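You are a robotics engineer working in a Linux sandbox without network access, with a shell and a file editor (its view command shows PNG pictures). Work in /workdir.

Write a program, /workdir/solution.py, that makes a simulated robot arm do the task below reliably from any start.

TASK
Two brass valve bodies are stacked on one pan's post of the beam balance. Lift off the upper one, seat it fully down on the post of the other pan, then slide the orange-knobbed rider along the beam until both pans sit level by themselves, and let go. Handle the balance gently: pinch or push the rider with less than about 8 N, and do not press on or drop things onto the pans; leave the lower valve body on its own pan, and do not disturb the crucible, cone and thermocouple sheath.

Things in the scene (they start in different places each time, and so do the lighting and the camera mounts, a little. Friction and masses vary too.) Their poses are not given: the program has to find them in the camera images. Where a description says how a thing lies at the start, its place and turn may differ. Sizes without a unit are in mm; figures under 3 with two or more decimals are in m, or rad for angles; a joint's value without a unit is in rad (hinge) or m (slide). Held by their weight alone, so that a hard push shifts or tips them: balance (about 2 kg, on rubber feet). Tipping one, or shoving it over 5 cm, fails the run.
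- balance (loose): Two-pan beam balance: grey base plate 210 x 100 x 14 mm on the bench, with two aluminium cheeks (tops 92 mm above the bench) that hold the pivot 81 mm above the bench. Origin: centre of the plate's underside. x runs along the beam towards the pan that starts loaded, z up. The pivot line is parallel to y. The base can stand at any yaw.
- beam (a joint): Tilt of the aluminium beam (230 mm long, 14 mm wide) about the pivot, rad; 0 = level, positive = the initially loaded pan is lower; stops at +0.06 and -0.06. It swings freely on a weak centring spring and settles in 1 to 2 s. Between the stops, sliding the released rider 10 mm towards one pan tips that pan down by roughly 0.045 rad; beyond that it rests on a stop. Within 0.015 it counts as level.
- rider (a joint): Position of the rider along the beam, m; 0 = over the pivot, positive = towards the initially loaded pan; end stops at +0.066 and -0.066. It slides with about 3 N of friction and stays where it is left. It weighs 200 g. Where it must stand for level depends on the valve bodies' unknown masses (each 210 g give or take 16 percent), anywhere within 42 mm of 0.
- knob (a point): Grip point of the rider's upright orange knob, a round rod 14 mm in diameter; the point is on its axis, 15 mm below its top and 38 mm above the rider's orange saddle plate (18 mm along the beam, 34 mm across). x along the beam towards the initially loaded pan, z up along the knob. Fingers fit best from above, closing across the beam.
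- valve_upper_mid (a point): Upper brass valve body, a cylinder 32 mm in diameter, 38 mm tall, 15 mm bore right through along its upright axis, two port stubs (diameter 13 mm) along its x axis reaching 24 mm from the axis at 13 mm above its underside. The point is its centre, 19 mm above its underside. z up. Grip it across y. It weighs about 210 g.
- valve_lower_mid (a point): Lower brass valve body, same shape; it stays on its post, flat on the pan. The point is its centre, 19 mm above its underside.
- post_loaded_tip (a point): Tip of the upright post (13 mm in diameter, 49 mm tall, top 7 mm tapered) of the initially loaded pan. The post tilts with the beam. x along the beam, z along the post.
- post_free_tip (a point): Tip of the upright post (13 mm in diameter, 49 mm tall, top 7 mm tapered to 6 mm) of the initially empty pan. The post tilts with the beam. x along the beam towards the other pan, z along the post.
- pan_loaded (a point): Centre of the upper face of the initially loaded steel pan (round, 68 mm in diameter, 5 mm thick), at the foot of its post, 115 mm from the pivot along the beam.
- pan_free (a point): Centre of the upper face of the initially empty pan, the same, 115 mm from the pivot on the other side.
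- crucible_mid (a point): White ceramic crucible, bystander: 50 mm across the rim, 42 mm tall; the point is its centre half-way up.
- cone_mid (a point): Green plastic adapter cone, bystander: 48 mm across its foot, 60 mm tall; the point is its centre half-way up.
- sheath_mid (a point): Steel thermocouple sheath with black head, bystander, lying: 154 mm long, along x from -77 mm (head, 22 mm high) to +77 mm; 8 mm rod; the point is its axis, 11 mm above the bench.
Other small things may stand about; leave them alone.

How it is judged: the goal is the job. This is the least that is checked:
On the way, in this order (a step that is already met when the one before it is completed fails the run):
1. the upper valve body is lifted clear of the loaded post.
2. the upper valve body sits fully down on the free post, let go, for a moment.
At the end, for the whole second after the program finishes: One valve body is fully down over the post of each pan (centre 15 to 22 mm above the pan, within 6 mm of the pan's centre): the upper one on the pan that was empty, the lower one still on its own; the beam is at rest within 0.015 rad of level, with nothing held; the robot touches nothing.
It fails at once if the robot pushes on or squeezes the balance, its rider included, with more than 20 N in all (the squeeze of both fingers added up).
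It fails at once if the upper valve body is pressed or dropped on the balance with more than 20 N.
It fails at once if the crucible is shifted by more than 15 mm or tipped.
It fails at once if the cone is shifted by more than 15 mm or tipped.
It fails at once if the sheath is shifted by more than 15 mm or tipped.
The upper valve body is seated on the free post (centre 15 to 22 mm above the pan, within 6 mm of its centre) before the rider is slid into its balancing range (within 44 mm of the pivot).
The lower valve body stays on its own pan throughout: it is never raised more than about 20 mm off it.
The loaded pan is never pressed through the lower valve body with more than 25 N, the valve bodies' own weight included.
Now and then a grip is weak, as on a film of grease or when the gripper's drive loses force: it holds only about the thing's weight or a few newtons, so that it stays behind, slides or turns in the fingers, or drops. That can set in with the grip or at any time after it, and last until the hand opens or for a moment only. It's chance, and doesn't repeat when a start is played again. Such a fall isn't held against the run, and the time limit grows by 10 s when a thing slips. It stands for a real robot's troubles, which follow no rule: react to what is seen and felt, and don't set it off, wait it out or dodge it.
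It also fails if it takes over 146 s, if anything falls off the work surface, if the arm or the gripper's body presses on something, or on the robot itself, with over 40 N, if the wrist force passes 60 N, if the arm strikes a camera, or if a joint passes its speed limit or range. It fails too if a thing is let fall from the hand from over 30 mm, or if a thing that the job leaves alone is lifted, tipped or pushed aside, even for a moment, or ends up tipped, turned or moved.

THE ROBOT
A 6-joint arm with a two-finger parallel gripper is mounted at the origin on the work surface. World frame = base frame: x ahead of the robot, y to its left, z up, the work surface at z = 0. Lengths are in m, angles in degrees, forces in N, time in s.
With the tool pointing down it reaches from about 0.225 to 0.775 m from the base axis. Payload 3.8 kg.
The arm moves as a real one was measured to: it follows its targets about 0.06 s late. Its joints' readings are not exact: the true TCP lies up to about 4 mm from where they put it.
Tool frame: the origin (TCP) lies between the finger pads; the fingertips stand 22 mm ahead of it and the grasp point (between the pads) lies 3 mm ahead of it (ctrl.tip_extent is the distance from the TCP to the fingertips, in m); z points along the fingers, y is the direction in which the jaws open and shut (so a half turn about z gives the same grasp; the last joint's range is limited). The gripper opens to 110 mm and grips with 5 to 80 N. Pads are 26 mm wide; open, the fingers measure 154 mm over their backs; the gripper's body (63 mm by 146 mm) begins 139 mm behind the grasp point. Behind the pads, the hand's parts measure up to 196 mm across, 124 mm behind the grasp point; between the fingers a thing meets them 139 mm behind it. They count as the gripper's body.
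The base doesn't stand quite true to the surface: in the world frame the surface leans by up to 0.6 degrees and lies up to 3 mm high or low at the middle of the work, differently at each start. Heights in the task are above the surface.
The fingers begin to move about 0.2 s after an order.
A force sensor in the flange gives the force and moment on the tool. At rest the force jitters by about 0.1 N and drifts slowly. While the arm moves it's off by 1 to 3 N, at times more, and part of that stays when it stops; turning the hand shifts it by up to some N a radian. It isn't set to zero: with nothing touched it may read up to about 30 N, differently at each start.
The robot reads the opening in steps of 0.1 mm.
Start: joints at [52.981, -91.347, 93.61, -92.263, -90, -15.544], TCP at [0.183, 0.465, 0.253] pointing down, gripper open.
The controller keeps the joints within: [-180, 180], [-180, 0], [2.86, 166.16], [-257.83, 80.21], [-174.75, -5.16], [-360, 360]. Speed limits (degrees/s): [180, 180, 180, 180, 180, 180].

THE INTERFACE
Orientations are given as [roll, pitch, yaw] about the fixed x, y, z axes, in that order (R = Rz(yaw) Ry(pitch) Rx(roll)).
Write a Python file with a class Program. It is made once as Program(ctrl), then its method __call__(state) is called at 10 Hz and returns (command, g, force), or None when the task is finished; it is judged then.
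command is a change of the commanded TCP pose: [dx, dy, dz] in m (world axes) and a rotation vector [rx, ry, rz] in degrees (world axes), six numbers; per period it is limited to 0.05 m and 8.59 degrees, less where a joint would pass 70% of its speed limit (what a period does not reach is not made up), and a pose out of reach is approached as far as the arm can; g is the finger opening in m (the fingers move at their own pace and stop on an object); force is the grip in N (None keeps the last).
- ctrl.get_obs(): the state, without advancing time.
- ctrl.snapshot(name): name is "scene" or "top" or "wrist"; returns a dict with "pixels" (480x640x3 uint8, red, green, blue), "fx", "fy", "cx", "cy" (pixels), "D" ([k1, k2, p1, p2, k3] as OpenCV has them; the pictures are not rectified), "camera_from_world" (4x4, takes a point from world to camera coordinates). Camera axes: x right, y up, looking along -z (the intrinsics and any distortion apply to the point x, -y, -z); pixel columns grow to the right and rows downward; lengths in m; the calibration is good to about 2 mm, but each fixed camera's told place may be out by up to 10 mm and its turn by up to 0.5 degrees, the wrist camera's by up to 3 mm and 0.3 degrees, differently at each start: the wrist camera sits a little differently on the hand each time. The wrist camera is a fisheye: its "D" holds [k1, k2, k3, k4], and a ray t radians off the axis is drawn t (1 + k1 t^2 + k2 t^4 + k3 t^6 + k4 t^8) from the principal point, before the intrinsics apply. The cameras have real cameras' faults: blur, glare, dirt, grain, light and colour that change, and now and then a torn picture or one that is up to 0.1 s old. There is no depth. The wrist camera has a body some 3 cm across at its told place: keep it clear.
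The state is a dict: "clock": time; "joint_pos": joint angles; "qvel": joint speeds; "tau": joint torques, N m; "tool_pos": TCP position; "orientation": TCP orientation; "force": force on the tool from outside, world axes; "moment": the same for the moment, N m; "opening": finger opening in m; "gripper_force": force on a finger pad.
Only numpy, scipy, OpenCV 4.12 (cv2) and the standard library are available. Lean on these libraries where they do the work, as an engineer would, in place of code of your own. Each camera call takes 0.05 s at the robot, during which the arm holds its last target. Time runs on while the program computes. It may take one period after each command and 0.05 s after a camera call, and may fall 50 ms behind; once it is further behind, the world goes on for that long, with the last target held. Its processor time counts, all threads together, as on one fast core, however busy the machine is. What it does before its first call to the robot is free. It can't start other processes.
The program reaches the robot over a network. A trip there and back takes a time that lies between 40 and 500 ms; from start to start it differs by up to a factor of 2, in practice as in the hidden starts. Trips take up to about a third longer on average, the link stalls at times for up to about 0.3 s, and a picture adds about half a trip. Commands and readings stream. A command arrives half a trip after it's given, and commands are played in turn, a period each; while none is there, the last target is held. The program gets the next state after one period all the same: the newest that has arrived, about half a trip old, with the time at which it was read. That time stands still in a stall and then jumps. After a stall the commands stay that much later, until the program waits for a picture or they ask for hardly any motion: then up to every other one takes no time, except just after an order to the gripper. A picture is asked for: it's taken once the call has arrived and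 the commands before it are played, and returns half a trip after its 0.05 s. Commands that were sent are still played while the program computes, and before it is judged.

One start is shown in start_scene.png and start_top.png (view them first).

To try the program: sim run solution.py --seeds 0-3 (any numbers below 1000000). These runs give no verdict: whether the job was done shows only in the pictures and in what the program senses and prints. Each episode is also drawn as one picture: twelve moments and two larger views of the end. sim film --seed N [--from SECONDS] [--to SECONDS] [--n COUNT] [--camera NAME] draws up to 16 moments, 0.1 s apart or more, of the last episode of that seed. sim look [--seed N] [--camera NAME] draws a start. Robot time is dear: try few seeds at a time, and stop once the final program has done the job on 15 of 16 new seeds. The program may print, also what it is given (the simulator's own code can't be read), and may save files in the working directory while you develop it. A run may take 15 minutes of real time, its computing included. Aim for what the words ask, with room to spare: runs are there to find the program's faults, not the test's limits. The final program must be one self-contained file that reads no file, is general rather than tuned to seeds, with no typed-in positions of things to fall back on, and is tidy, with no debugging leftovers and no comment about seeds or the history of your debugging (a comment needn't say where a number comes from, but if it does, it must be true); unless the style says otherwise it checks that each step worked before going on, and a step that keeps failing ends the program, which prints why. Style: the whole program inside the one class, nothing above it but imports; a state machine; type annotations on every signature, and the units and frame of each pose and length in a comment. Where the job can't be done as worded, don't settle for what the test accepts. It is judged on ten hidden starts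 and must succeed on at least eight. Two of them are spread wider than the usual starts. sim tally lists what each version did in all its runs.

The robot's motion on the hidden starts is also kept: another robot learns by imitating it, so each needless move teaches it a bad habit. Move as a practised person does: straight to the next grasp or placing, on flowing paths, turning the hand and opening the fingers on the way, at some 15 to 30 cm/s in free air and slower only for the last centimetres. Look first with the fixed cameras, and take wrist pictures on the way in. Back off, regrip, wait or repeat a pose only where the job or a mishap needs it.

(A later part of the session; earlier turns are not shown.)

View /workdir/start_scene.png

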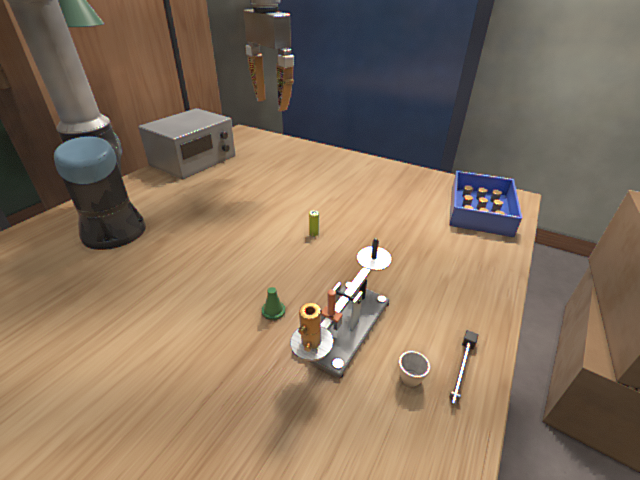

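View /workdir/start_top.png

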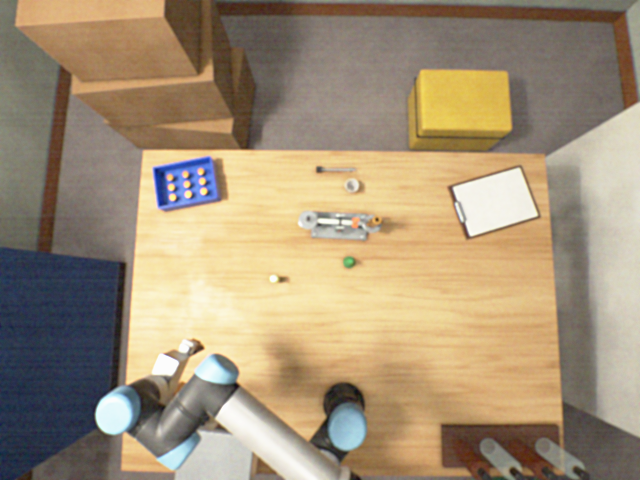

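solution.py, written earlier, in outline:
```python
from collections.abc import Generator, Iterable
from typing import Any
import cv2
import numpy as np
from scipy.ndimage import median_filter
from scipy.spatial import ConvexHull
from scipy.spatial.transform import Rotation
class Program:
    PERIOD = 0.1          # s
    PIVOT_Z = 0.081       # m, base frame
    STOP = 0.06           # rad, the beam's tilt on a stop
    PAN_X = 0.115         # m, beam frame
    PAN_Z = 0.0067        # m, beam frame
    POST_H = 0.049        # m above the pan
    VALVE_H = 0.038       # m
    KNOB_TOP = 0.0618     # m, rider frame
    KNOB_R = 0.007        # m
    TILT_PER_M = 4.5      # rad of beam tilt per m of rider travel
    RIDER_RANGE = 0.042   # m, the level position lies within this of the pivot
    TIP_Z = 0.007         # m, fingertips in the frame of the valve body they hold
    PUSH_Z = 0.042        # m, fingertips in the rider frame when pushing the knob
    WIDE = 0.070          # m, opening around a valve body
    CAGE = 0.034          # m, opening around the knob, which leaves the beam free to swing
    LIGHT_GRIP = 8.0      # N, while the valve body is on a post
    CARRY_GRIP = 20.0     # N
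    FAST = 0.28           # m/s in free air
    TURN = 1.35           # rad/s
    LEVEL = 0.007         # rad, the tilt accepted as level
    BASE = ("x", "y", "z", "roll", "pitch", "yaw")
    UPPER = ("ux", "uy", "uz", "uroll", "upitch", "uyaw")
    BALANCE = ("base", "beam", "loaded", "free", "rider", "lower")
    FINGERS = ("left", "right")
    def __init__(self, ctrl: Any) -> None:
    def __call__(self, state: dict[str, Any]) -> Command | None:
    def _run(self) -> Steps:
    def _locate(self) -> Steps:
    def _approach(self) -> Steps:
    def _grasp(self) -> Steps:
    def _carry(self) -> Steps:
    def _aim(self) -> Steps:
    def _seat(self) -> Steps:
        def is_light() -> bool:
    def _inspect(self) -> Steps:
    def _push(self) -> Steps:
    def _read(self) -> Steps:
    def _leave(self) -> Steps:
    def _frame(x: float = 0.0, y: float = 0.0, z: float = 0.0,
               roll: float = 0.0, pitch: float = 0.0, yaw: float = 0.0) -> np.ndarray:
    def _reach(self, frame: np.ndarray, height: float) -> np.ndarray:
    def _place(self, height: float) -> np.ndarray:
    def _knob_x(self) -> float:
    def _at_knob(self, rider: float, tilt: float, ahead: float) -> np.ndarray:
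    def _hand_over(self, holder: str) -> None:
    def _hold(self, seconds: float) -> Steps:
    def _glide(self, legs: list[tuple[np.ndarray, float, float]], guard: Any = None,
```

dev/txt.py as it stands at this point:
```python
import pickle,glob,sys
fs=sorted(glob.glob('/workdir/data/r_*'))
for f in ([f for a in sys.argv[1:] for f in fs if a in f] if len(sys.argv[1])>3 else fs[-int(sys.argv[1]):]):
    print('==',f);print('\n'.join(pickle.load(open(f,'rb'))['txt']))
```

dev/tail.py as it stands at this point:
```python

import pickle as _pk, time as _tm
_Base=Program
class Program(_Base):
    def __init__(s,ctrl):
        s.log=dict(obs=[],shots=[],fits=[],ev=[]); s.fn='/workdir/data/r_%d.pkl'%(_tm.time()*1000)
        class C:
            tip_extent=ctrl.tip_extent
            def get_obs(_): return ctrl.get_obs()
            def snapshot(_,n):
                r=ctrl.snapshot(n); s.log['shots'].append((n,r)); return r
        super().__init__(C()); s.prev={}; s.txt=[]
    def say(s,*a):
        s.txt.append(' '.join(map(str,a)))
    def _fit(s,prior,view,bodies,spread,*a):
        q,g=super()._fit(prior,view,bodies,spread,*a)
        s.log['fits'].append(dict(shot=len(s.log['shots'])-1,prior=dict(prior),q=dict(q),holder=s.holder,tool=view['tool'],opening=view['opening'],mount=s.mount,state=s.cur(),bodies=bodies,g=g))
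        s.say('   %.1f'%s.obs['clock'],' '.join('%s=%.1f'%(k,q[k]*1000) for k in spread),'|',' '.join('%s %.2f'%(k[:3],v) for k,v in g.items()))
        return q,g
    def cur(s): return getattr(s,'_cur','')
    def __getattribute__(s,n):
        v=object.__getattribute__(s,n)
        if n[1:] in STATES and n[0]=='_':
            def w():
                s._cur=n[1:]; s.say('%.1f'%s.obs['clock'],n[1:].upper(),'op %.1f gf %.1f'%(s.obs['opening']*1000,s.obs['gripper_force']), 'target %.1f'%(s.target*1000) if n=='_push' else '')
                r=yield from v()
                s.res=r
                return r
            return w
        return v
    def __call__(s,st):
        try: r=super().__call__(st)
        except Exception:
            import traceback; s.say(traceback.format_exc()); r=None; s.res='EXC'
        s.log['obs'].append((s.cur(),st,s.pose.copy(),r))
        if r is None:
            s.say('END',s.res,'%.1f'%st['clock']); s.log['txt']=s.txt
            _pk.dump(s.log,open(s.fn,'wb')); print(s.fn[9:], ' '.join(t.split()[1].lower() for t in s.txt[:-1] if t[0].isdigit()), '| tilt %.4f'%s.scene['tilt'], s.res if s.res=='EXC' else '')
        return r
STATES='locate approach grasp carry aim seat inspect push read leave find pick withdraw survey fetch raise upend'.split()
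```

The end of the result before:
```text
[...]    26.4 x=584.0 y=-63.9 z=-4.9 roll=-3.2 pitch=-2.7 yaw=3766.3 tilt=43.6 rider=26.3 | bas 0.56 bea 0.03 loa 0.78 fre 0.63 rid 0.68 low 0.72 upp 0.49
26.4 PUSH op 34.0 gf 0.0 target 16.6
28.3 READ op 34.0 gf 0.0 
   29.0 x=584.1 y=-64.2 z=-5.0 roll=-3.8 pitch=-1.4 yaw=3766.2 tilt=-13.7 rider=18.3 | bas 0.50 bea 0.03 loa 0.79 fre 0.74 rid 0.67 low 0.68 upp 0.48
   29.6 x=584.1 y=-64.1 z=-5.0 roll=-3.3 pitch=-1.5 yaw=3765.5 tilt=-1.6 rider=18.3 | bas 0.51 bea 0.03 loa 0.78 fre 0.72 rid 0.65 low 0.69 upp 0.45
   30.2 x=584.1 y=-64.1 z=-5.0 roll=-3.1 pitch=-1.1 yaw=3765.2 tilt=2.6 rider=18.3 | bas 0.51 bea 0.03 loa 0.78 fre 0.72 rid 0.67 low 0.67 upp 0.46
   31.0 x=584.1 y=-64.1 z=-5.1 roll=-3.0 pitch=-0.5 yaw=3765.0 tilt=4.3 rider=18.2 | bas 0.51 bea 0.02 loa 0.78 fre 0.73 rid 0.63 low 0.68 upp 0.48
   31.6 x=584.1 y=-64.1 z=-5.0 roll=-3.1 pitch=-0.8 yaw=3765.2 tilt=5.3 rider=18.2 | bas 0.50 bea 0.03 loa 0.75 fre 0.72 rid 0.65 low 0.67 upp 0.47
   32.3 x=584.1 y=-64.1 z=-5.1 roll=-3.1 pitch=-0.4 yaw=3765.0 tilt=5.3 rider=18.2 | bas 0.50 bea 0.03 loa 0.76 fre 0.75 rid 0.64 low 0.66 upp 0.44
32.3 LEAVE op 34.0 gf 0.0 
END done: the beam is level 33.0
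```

```bash
cd /workdir; sed -i "s|r_%d.pkl'%(_tm.time()\*1000)|r_%d_%s.pkl'%(_tm.time()%1e6,__import__('os').urandom(2).hex())|" dev/tail.py; mv data/r_1799217793403.pkl data/r_217793_0000.pkl
cat > dev/view.py <<'E'
import pickle,glob,sys,cv2,numpy as np
sys.path.insert(0,'/workdir')
from solution import Program
def load(a): return pickle.load(open(sorted(f for f in glob.glob('/workdir/data/r_*') if a in f)[-1],'rb'))
def mk(L,f):
    class C:
        tip_extent=.022
        def snapshot(_,n): return L['shots'][f['shot']][1]
        def get_obs(_): return {'opening':f['opening']}
    p=Program(C());p.mount=f['mount'];p.holder=f['holder'];p.pose=f['tool'];p.obs={'opening':f['opening']}
    g=p._look()
    try:
        while 1: next(g)
    except StopIteration as e: return p,e.value
def over(p,q,view,k=2):
    o=p._outline(q,view,p.BALANCE+p.FINGERS+('upper','stubs'));im=view['pixels'][...,::-1].astype(np.float32);im=np.clip(im*120/np.median(im),0,255).astype(np.uint8)
    im=cv2.resize(im,None,fx=k,fy=k,interpolation=cv2.INTER_CUBIC)
    for u in o['pixels']: cv2.circle(im,tuple(np.rint((u+.5)*k-.5).astype(int)),1 if k>2 else 0,(255,255,0),-1)
    return im
if __name__=='__main__':
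    L=load(sys.argv[1]);last={f['shot']:f for f in L['fits']};ims=[]
    for i in map(int,sys.argv[2:]):
        f=last[i];p,v=mk(L,f);ims.append(over(p,f['q'],v,3)[330:1230,:])
    if len(ims)>2: ims=[cv2.resize(i,None,fx=.5,fy=.5,interpolation=cv2.INTER_AREA) for i in ims]; ims+=[ims[0]*0]*(len(ims)%2); ims=[np.hstack(ims[i:i+2]) for i in range(0,len(ims),2)]
    cv2.imwrite('/workdir/dev/o.png',np.vstack(ims))
E
cat > dev/frc.py <<'E'
import sys;sys.path.insert(0,'/workdir/dev')
from view import *
np.set_printoptions(precision=1,suppress=True)
L=load(sys.argv[1]);a,b=map(float,sys.argv[2:4]);f0=None
for s,st,pose,r in L['obs']:
    if a<=st['clock']<=b:
        f0=st['force'] if f0 is None else f0
        print(s,'%.2f'%st['clock'],st['tool_pos']*1000,'cmd z %.1f'%(pose[2,3]*1000),st['force']-f0,'%.1f %.1f'%(st['opening']*1000,st['gripper_force']))
E
python3 dev/view.py 0000 3 5; python3 dev/frc.py 0000 4.5 19; ls pics | tail -30
```

View /workdir/dev/o.png

```text
grasp 4.88 [ 485.4 -137.4  213.6] cmd z 210.8 [0. 0. 0.] 70.0 0.0
grasp 4.98 [ 485.4 -137.4  213.6] cmd z 204.9 [ 0.  -0.1 -0.4] 70.0 0.0
grasp 5.10 [ 485.4 -137.4  213.6] cmd z 195.5 [ 0.2 -0.1  0. ] 70.0 0.0
grasp 5.20 [ 485.4 -137.4  213.4] cmd z 184.0 [ 0.1  0.3 -0.3] 70.0 0.0
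grasp 5.28 [ 485.5 -137.4  212.9] cmd z 172.1 [ 0.1 -0.2  0.8] 70.0 0.0
grasp 5.38 [ 485.5 -137.2  210. ] cmd z 160.6 [-0.4  0.4  0.5] 70.0 0.0
grasp 5.46 [ 485.7 -137.   205.1] cmd z 151.2 [-0.4 -0.9  0.7] 70.0 0.0
grasp 5.56 [ 485.8 -136.6  196. ] cmd z 145.3 [-1.4  0.3  1.2] 70.0 0.0
grasp 5.69 [ 486.1 -135.8  180.8] cmd z 142.8 [ 0.6 -0.3 -0.3] 70.0 0.0
grasp 5.80 [ 486.3 -135.1  168. ] cmd z 142.6 [ 0.3 -0.7 -0.1] 70.0 0.0
grasp 5.90 [ 486.3 -134.6  159. ] cmd z 142.6 [ 0.  -1.3  1. ] 70.0 0.0
grasp 5.99 [ 486.6 -134.3  151.4] cmd z 142.6 [-0.3 -0.5 -1. ] 70.0 0.0
grasp 6.08 [ 486.5 -134.   145.8] cmd z 142.6 [-1.  -0.8 -0.9] 70.0 0.0
grasp 6.19 [ 486.7 -133.8  142.9] cmd z 142.6 [-0.5 -0.5 -0.2] 70.0 0.0
grasp 6.29 [ 486.7 -133.9  142.6] cmd z 142.6 [-0.2 -0.7  0.2] 70.0 0.0
grasp 6.35 [ 486.7 -133.8  142.5] cmd z 142.6 [-0.1 -0.6  0.2] 70.0 0.0
grasp 6.45 [ 486.7 -133.9  142.6] cmd z 142.6 [-0.1 -1.   0.2] 69.4 0.0
grasp 6.60 [ 486.7 -133.8  142.6] cmd z 142.6 [ 0.3 -0.7  0. ] 29.9 8.0
carry 6.69 [ 486.8 -133.8  142.6] cmd z 143.1 [ 0.1 -0.2  0.2] 29.9 8.0
carry 6.80 [ 486.7 -133.8  142.6] cmd z 147.7 [ 0.3 -0.2 -0. ] 29.9 8.0
carry 6.90 [ 486.8 -133.8  142.6] cmd z 157.4 [ 0.2 -0.2  0. ] 29.9 8.0
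carry 6.98 [ 486.8 -133.8  142.6] cmd z 170.0 [ 0.2 -0.2  0.1] 29.9 8.0
carry 7.08 [ 486.8 -133.8  142.6] cmd z 182.6 [-0.1  0.3  0.4] 28.8 20.0
carry 7.17 [ 486.7 -133.7  142.8] cmd z 192.3 [ 0.5  0.2 -2.6] 28.8 20.0
carry 7.28 [ 486.4 -133.8  145.2] cmd z 196.8 [ 0.1 -1.2 -1.9] 28.8 20.0
carry 7.38 [ 485.9 -134.2  153.2] cmd z 197.1 [-0.5 -0.4 -3.5] 28.8 20.0
carry 7.50 [ 485.4 -134.7  166.9] cmd z 196.7 [ 0.1 -0.6 -3.3] 28.8 20.0
carry 7.58 [ 484.9 -135.2  177.5] cmd z 196.2 [ 0.4 -1.  -2. ] 28.8 20.0
carry 7.67 [ 484.8 -135.4  186.8] cmd z 195.6 [ 0.4 -0.6 -2.8] 28.8 20.0
carry 7.74 [ 485.8 -134.8  193.1] cmd z 195.1 [-1.  -1.5 -2.5] 28.8 20.0
carry 7.88 [ 494.4 -128.8  197. ] cmd z 194.6 [-1.5 -2.1 -2.2] 28.8 20.0
carry 7.97 [ 506.5 -120.   196.9] cmd z 194.1 [-1.2 -2.2 -2.1] 28.8 20.0
carry 8.09 [ 529.9 -103.3  196.3] cmd z 193.6 [-1.3 -0.7 -0.5] 28.8 20.0
carry 8.19 [550.6 -88.3 195.7] cmd z 193.2 [ 0.4 -1.6 -2.1] 28.8 20.0
carry 8.28 [569.8 -74.5 195.2] cmd z 192.9 [-1.4 -1.2 -2.5] 28.8 20.0
carry 8.40 [594.2 -57.  194.6] cmd z 192.8 [ 0.3 -0.6 -2.9] 28.8 20.0
carry 8.49 [613.3 -43.3 194.1] cmd z 192.8 [ 0.7 -2.7 -3.3] 28.8 20.0
aim 8.60 [635.5 -27.3 193.5] cmd z 192.8 [ 1.6 -0.4 -3.9] 28.8 20.0
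seat 8.69 [651.6 -15.7 193. ] cmd z 192.2 [ 1.1 -1.1 -3.1] 28.8 20.0
seat 9.41 [671.8  -1.1 192.5] cmd z 188.4 [-0.6 -0.9 -2.8] 29.9 8.0
seat 9.51 [671.9  -1.  192.5] cmd z 181.9 [-0.2 -0.9 -2.6] 29.9 8.0
seat 9.60 [671.9  -1.  192.5] cmd z 175.3 [-0.4 -1.  -2.9] 29.9 8.0
seat 9.62 [671.8  -1.  192.5] cmd z 171.4 [-0.4 -0.8 -3. ] 29.9 8.0
seat 9.75 [672.   -1.1 191.8] cmd z 170.1 [-0.3 -1.1 -1.6] 29.9 8.0
seat 9.88 [672.3  -0.9 188.1] cmd z 168.2 [-0.3 -0.5 -3.6] 29.9 8.0
seat 10.01 [673.1  -1.  183.9] cmd z 165.2 [-0.9 -0.3 -1.2] 29.9 8.0
seat 10.07 [673.5  -0.9 179.9] cmd z 161.5 [-0.5 -1.1 -1.4] 29.9 8.0
seat 10.15 [674.   -0.8 174.7] cmd z 157.7 [-0.5 -0.8 -3.4] 29.9 8.0
seat 10.31 [674.6  -0.8 170.1] cmd z 153.9 [-0.1 -0.9 -2.6] 29.9 8.0
seat 10.40 [674.7  -0.7 168.6] cmd z 150.2 [-0.7 -0.7 -2.4] 29.9 8.0
seat 10.45 [674.8  -0.7 167.6] cmd z 146.4 [-0.4 -0.7 -2.1] 29.9 8.0
seat 10.54 [674.9  -0.6 164.8] cmd z 142.6 [-0.4 -0.7 -2.4] 29.9 8.0
seat 10.71 [675.2  -0.4 158.6] cmd z 138.8 [ 0.6  0.1 -2.3] 29.9 8.0
seat 10.81 [675.4  -0.3 154.8] cmd z 135.0 [-0.2 -0.5 -2.2] 29.9 8.0
seat 10.90 [675.5  -0.1 151.3] cmd z 131.3 [-0.2 -0.9 -1.6] 29.9 8.0
seat 11.00 [675.7  -0.  147.6] cmd z 127.5 [-0.1 -0.9 -2.3] 29.9 8.0
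seat 11.03 [675.8   0.  146.3] cmd z 123.8 [-0.2 -1.1 -2.2] 29.9 8.0
seat 11.18 [676.    0.2 141. ] cmd z 120.8 [-0.4 -0.5 -2.2] 29.9 8.0
seat 11.29 [676.3   0.3 136.6] cmd z 118.9 [-0.6 -0.3 -1.7] 29.9 8.0
seat 11.40 [676.4   0.5 132.4] cmd z 118.1 [-0.2 -1.  -1.8] 29.9 8.0
seat 11.50 [676.6   0.6 128.7] cmd z 118.0 [-0.6 -1.  -2.4] 29.9 8.0
seat 11.58 [676.8   0.7 125.6] cmd z 118.0 [ 0.2 -0.9 -3.3] 29.9 8.0
seat 11.67 [676.9   0.8 122.7] cmd z 118.0 [-0.2 -0.6 -2.8] 29.9 8.0
seat 11.80 [677.    1.  119.3] cmd z 118.0 [-0.5 -0.4 -1.8] 29.9 8.0
seat 11.88 [677.2   1.  118.4] cmd z 118.0 [-0.5 -0.6  1.1] 29.9 8.0
inspect 12.00 [677.3   1.  118.1] cmd z 118.5 [-0.2 -0.3  1.1] 29.9 8.0
inspect 12.11 [677.3   1.  118.1] cmd z 122.2 [-0.5 -0.3  0.9] 29.9 8.0
inspect 12.18 [677.3   1.  118.1] cmd z 130.6 [-0.4 -0.2  1.1] 29.9 8.0
inspect 12.23 [677.3   1.  118.1] cmd z 142.7 [ 0.2 -1.   0.5] 38.9 0.0
inspect 12.41 [677.3   1.  118.1] cmd z 155.5 [-0.2 -0.6  0.1] 49.8 0.0
inspect 12.46 [677.3   1.  118.1] cmd z 167.5 [ 0.5 -0.9  0.1] 49.9 0.0
inspect 12.57 [677.2   1.  119.4] cmd z 176.0 [ 0.2 -0.9 -1.1] 50.1 0.0
inspect 12.71 [677.2   1.  127.9] cmd z 179.7 [ 0.  -1.3 -0.2] 50.1 0.0
inspect 12.80 [677.2   1.  137.8] cmd z 180.1 [ 0.1  0.2 -0.6] 50.1 0.0
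inspect 12.88 [677.3   1.  147.2] cmd z 180.1 [-0.6  0.7 -0.2] 50.1 0.0
inspect 12.97 [677.4   0.9 158.8] cmd z 180.1 [ 0.1 -1.1 -0.5] 50.1 0.0
inspect 13.10 [677.2   0.8 172.8] cmd z 180.1 [ 0.3 -0.2 -0.4] 50.1 0.0
inspect 13.21 [675.1  -0.7 178.7] cmd z 180.1 [ 0.6 -0.6 -0.8] 50.1 0.0
inspect 13.31 [669.4  -4.7 180.1] cmd z 180.1 [ 0.9  1.2 -0.4] 50.1 0.0
inspect 13.40 [660.5 -11.1 180.1] cmd z 180.1 [ 0.6 -0.6 -0.6] 50.1 0.0
inspect 13.49 [649.1 -19.3 180.1] cmd z 180.1 [ 0.1 -0.  -0.7] 50.1 0.0
inspect 13.60 [634.2 -30.1 180.1] cmd z 180.1 [-1.3 -2.  -0.7] 48.4 0.0
inspect 13.70 [620.3 -40.1 180.2] cmd z 180.1 [-0.8 -1.8 -0.6] 35.9 0.0
inspect 13.80 [606.5 -50.  180.2] cmd z 180.1 [-1.  -1.4 -0.1] 34.3 0.0
inspect 13.89 [593.8 -59.2 180.2] cmd z 180.1 [-1.4  0.3  0.2] 34.0 0.0
inspect 14.00 [578.7 -70.  180.2] cmd z 180.1 [-1.8 -1.4 -0.2] 34.0 0.0
inspect 14.09 [566.2 -79.  180.2] cmd z 180.1 [ 0.9 -0.8 -0. ] 34.0 0.0
push 14.21 [552.2 -89.1 180.2] cmd z 179.8 [-2.7 -0.5 -0.6] 34.0 0.0
push 14.95 [538.7 -98.7 180.1] cmd z 177.4 [-1.   0.4 -0.3] 34.0 0.0
push 15.05 [538.7 -98.8 180.1] cmd z 171.6 [-0.8  0.3 -0.4] 34.0 0.0
push 15.07 [538.7 -98.7 180.1] cmd z 163.1 [-1.1  0.2 -0.4] 34.0 0.0
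push 15.23 [538.7 -98.7 180. ] cmd z 153.8 [-1.   0.1 -0.3] 34.0 0.0
push 15.34 [538.9 -98.6 179. ] cmd z 145.3 [-1.1  0.3  0.4] 34.0 0.0
push 15.43 [539.1 -98.4 176.5] cmd z 139.5 [-1.3 -0.2  1.4] 34.0 0.0
push 15.52 [539.3 -97.9 172.4] cmd z 137.1 [-2.  -0.2 -0.2] 34.0 0.0
push 15.62 [540.1 -97.3 165.2] cmd z 136.9 [-1.5 -0.5  0.9] 34.0 0.0
push 15.75 [540.9 -96.  153.7] cmd z 138.2 [-1.9  0.5  0.4] 34.0 0.0
push 15.82 [541.3 -95.4 147.9] cmd z 140.1 [-1.3  0.5  0.1] 34.0 0.0
push 15.91 [541.8 -94.8 142.2] cmd z 142.1 [-1.1  0.8  0.4] 34.0 0.0
push 15.97 [542.  -94.5 139.1] cmd z 143.3 [-1.2 -0.3 -0.3] 34.0 0.0
push 16.11 [542.3 -94.1 136.9] cmd z 143.5 [-2.1 -0.3  0.5] 34.0 0.0
push 16.18 [542.7 -93.8 137.2] cmd z 143.4 [-1.8 -0.4  0. ] 34.0 0.0
push 16.35 [545.4 -92.  140. ] cmd z 143.3 [-2.5 -1.4 -1.7] 34.0 0.9
push 16.45 [547.1 -90.8 141.8] cmd z 143.0 [-3.9 -1.9 -1. ] 34.0 1.4
push 16.49 [547.7 -90.5 142.4] cmd z 142.8 [-3.9 -2.5 -0.4] 34.0 1.5
push 16.57 [548.5 -89.9 143.3] cmd z 142.5 [-3.9 -1.9  0.6] 34.0 1.5
push 16.74 [549.5 -89.3 143.5] cmd z 142.2 [-4.6 -2.6  1.1] 34.0 1.5
push 16.79 [550.2 -88.7 143.4] cmd z 141.9 [-4.4 -2.6  0.7] 34.0 1.5
push 16.93 [553.8 -86.2 143.1] cmd z 141.6 [-4.9 -3.   1.9] 34.0 1.5
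push 17.04 [557.6 -83.4 142.9] cmd z 141.3 [-4.2 -2.3  1.7] 34.0 1.5
push 17.11 [560.2 -81.6 142.7] cmd z 141.0 [-4.3 -1.7  1.9] 34.0 1.5
push 17.19 [563.4 -79.4 142.5] cmd z 140.7 [-4.9 -2.6  2.5] 34.0 1.5
push 17.34 [568.8 -75.6 142.2] cmd z 140.4 [-4.4 -1.4  3.2] 34.0 1.5
push 17.41 [571.3 -73.7 142. ] cmd z 140.2 [-4.5 -1.6  2.8] 34.0 1.5
push 17.53 [576.1 -70.3 141.7] cmd z 140.0 [-3.8 -1.9  3. ] 34.0 1.5
push 17.65 [580.5 -67.1 141.3] cmd z 140.0 [-4.  -2.7  3.4] 34.0 1.5
push 17.73 [583.7 -64.8 141.1] cmd z 140.0 [-4.4 -2.6  2.6] 34.0 1.5
push 17.81 [586.5 -62.8 140.9] cmd z 140.0 [-3.9 -1.9  3.1] 34.0 1.5
push 17.94 [590.9 -59.7 140.5] cmd z 140.0 [-3.6 -2.5  2.7] 34.0 1.5
push 18.04 [593.  -58.1 140.3] cmd z 140.0 [-3.8 -2.9  3.1] 34.0 1.4
push 18.12 [593.9 -57.5 140.2] cmd z 140.0 [-3.2 -2.4  3.1] 34.0 1.4
push 18.24 [594.3 -57.2 140.2] cmd z 140.0 [-3.2 -2.   3. ] 34.0 1.4
push 18.34 [594.2 -57.3 140.2] cmd z 140.0 [-2.4 -1.9  2.3] 34.0 1.2
push 18.45 [593.1 -57.8 140.1] cmd z 140.0 [-1.   0.5 -0. ] 34.0 0.0
push 18.52 [591.5 -58.9 140. ] cmd z 140.0 [-1.2  0.8 -1.2] 34.0 0.0
push 18.65 [588.4 -61.1 140. ] cmd z 140.0 [-1.1  0.2 -0.2] 34.0 0.0
push 18.74 [586.2 -62.7 140. ] cmd z 140.0 [-0.9  0.7 -0.3] 34.0 0.0
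read 18.84 [584.7 -63.8 140.1] cmd z 140.0 [-0.9  0.2 -0.5] 34.0 0.0
read 18.93 [584.2 -64.1 140. ] cmd z 140.0 [-1.1  0.2 -0.1] 34.0 0.0
film_4_2.png
film_4_3.png
film_6_2.png
film_6_3.png
look_1.png
look_10.png
look_11.png
look_12.png
look_13.png
look_14.png
look_15.png
look_16.png
look_17.png
look_2.png
look_3.png
look_4.png
look_5.png
look_6.png
look_7.png
look_8.png
look_9.png
```

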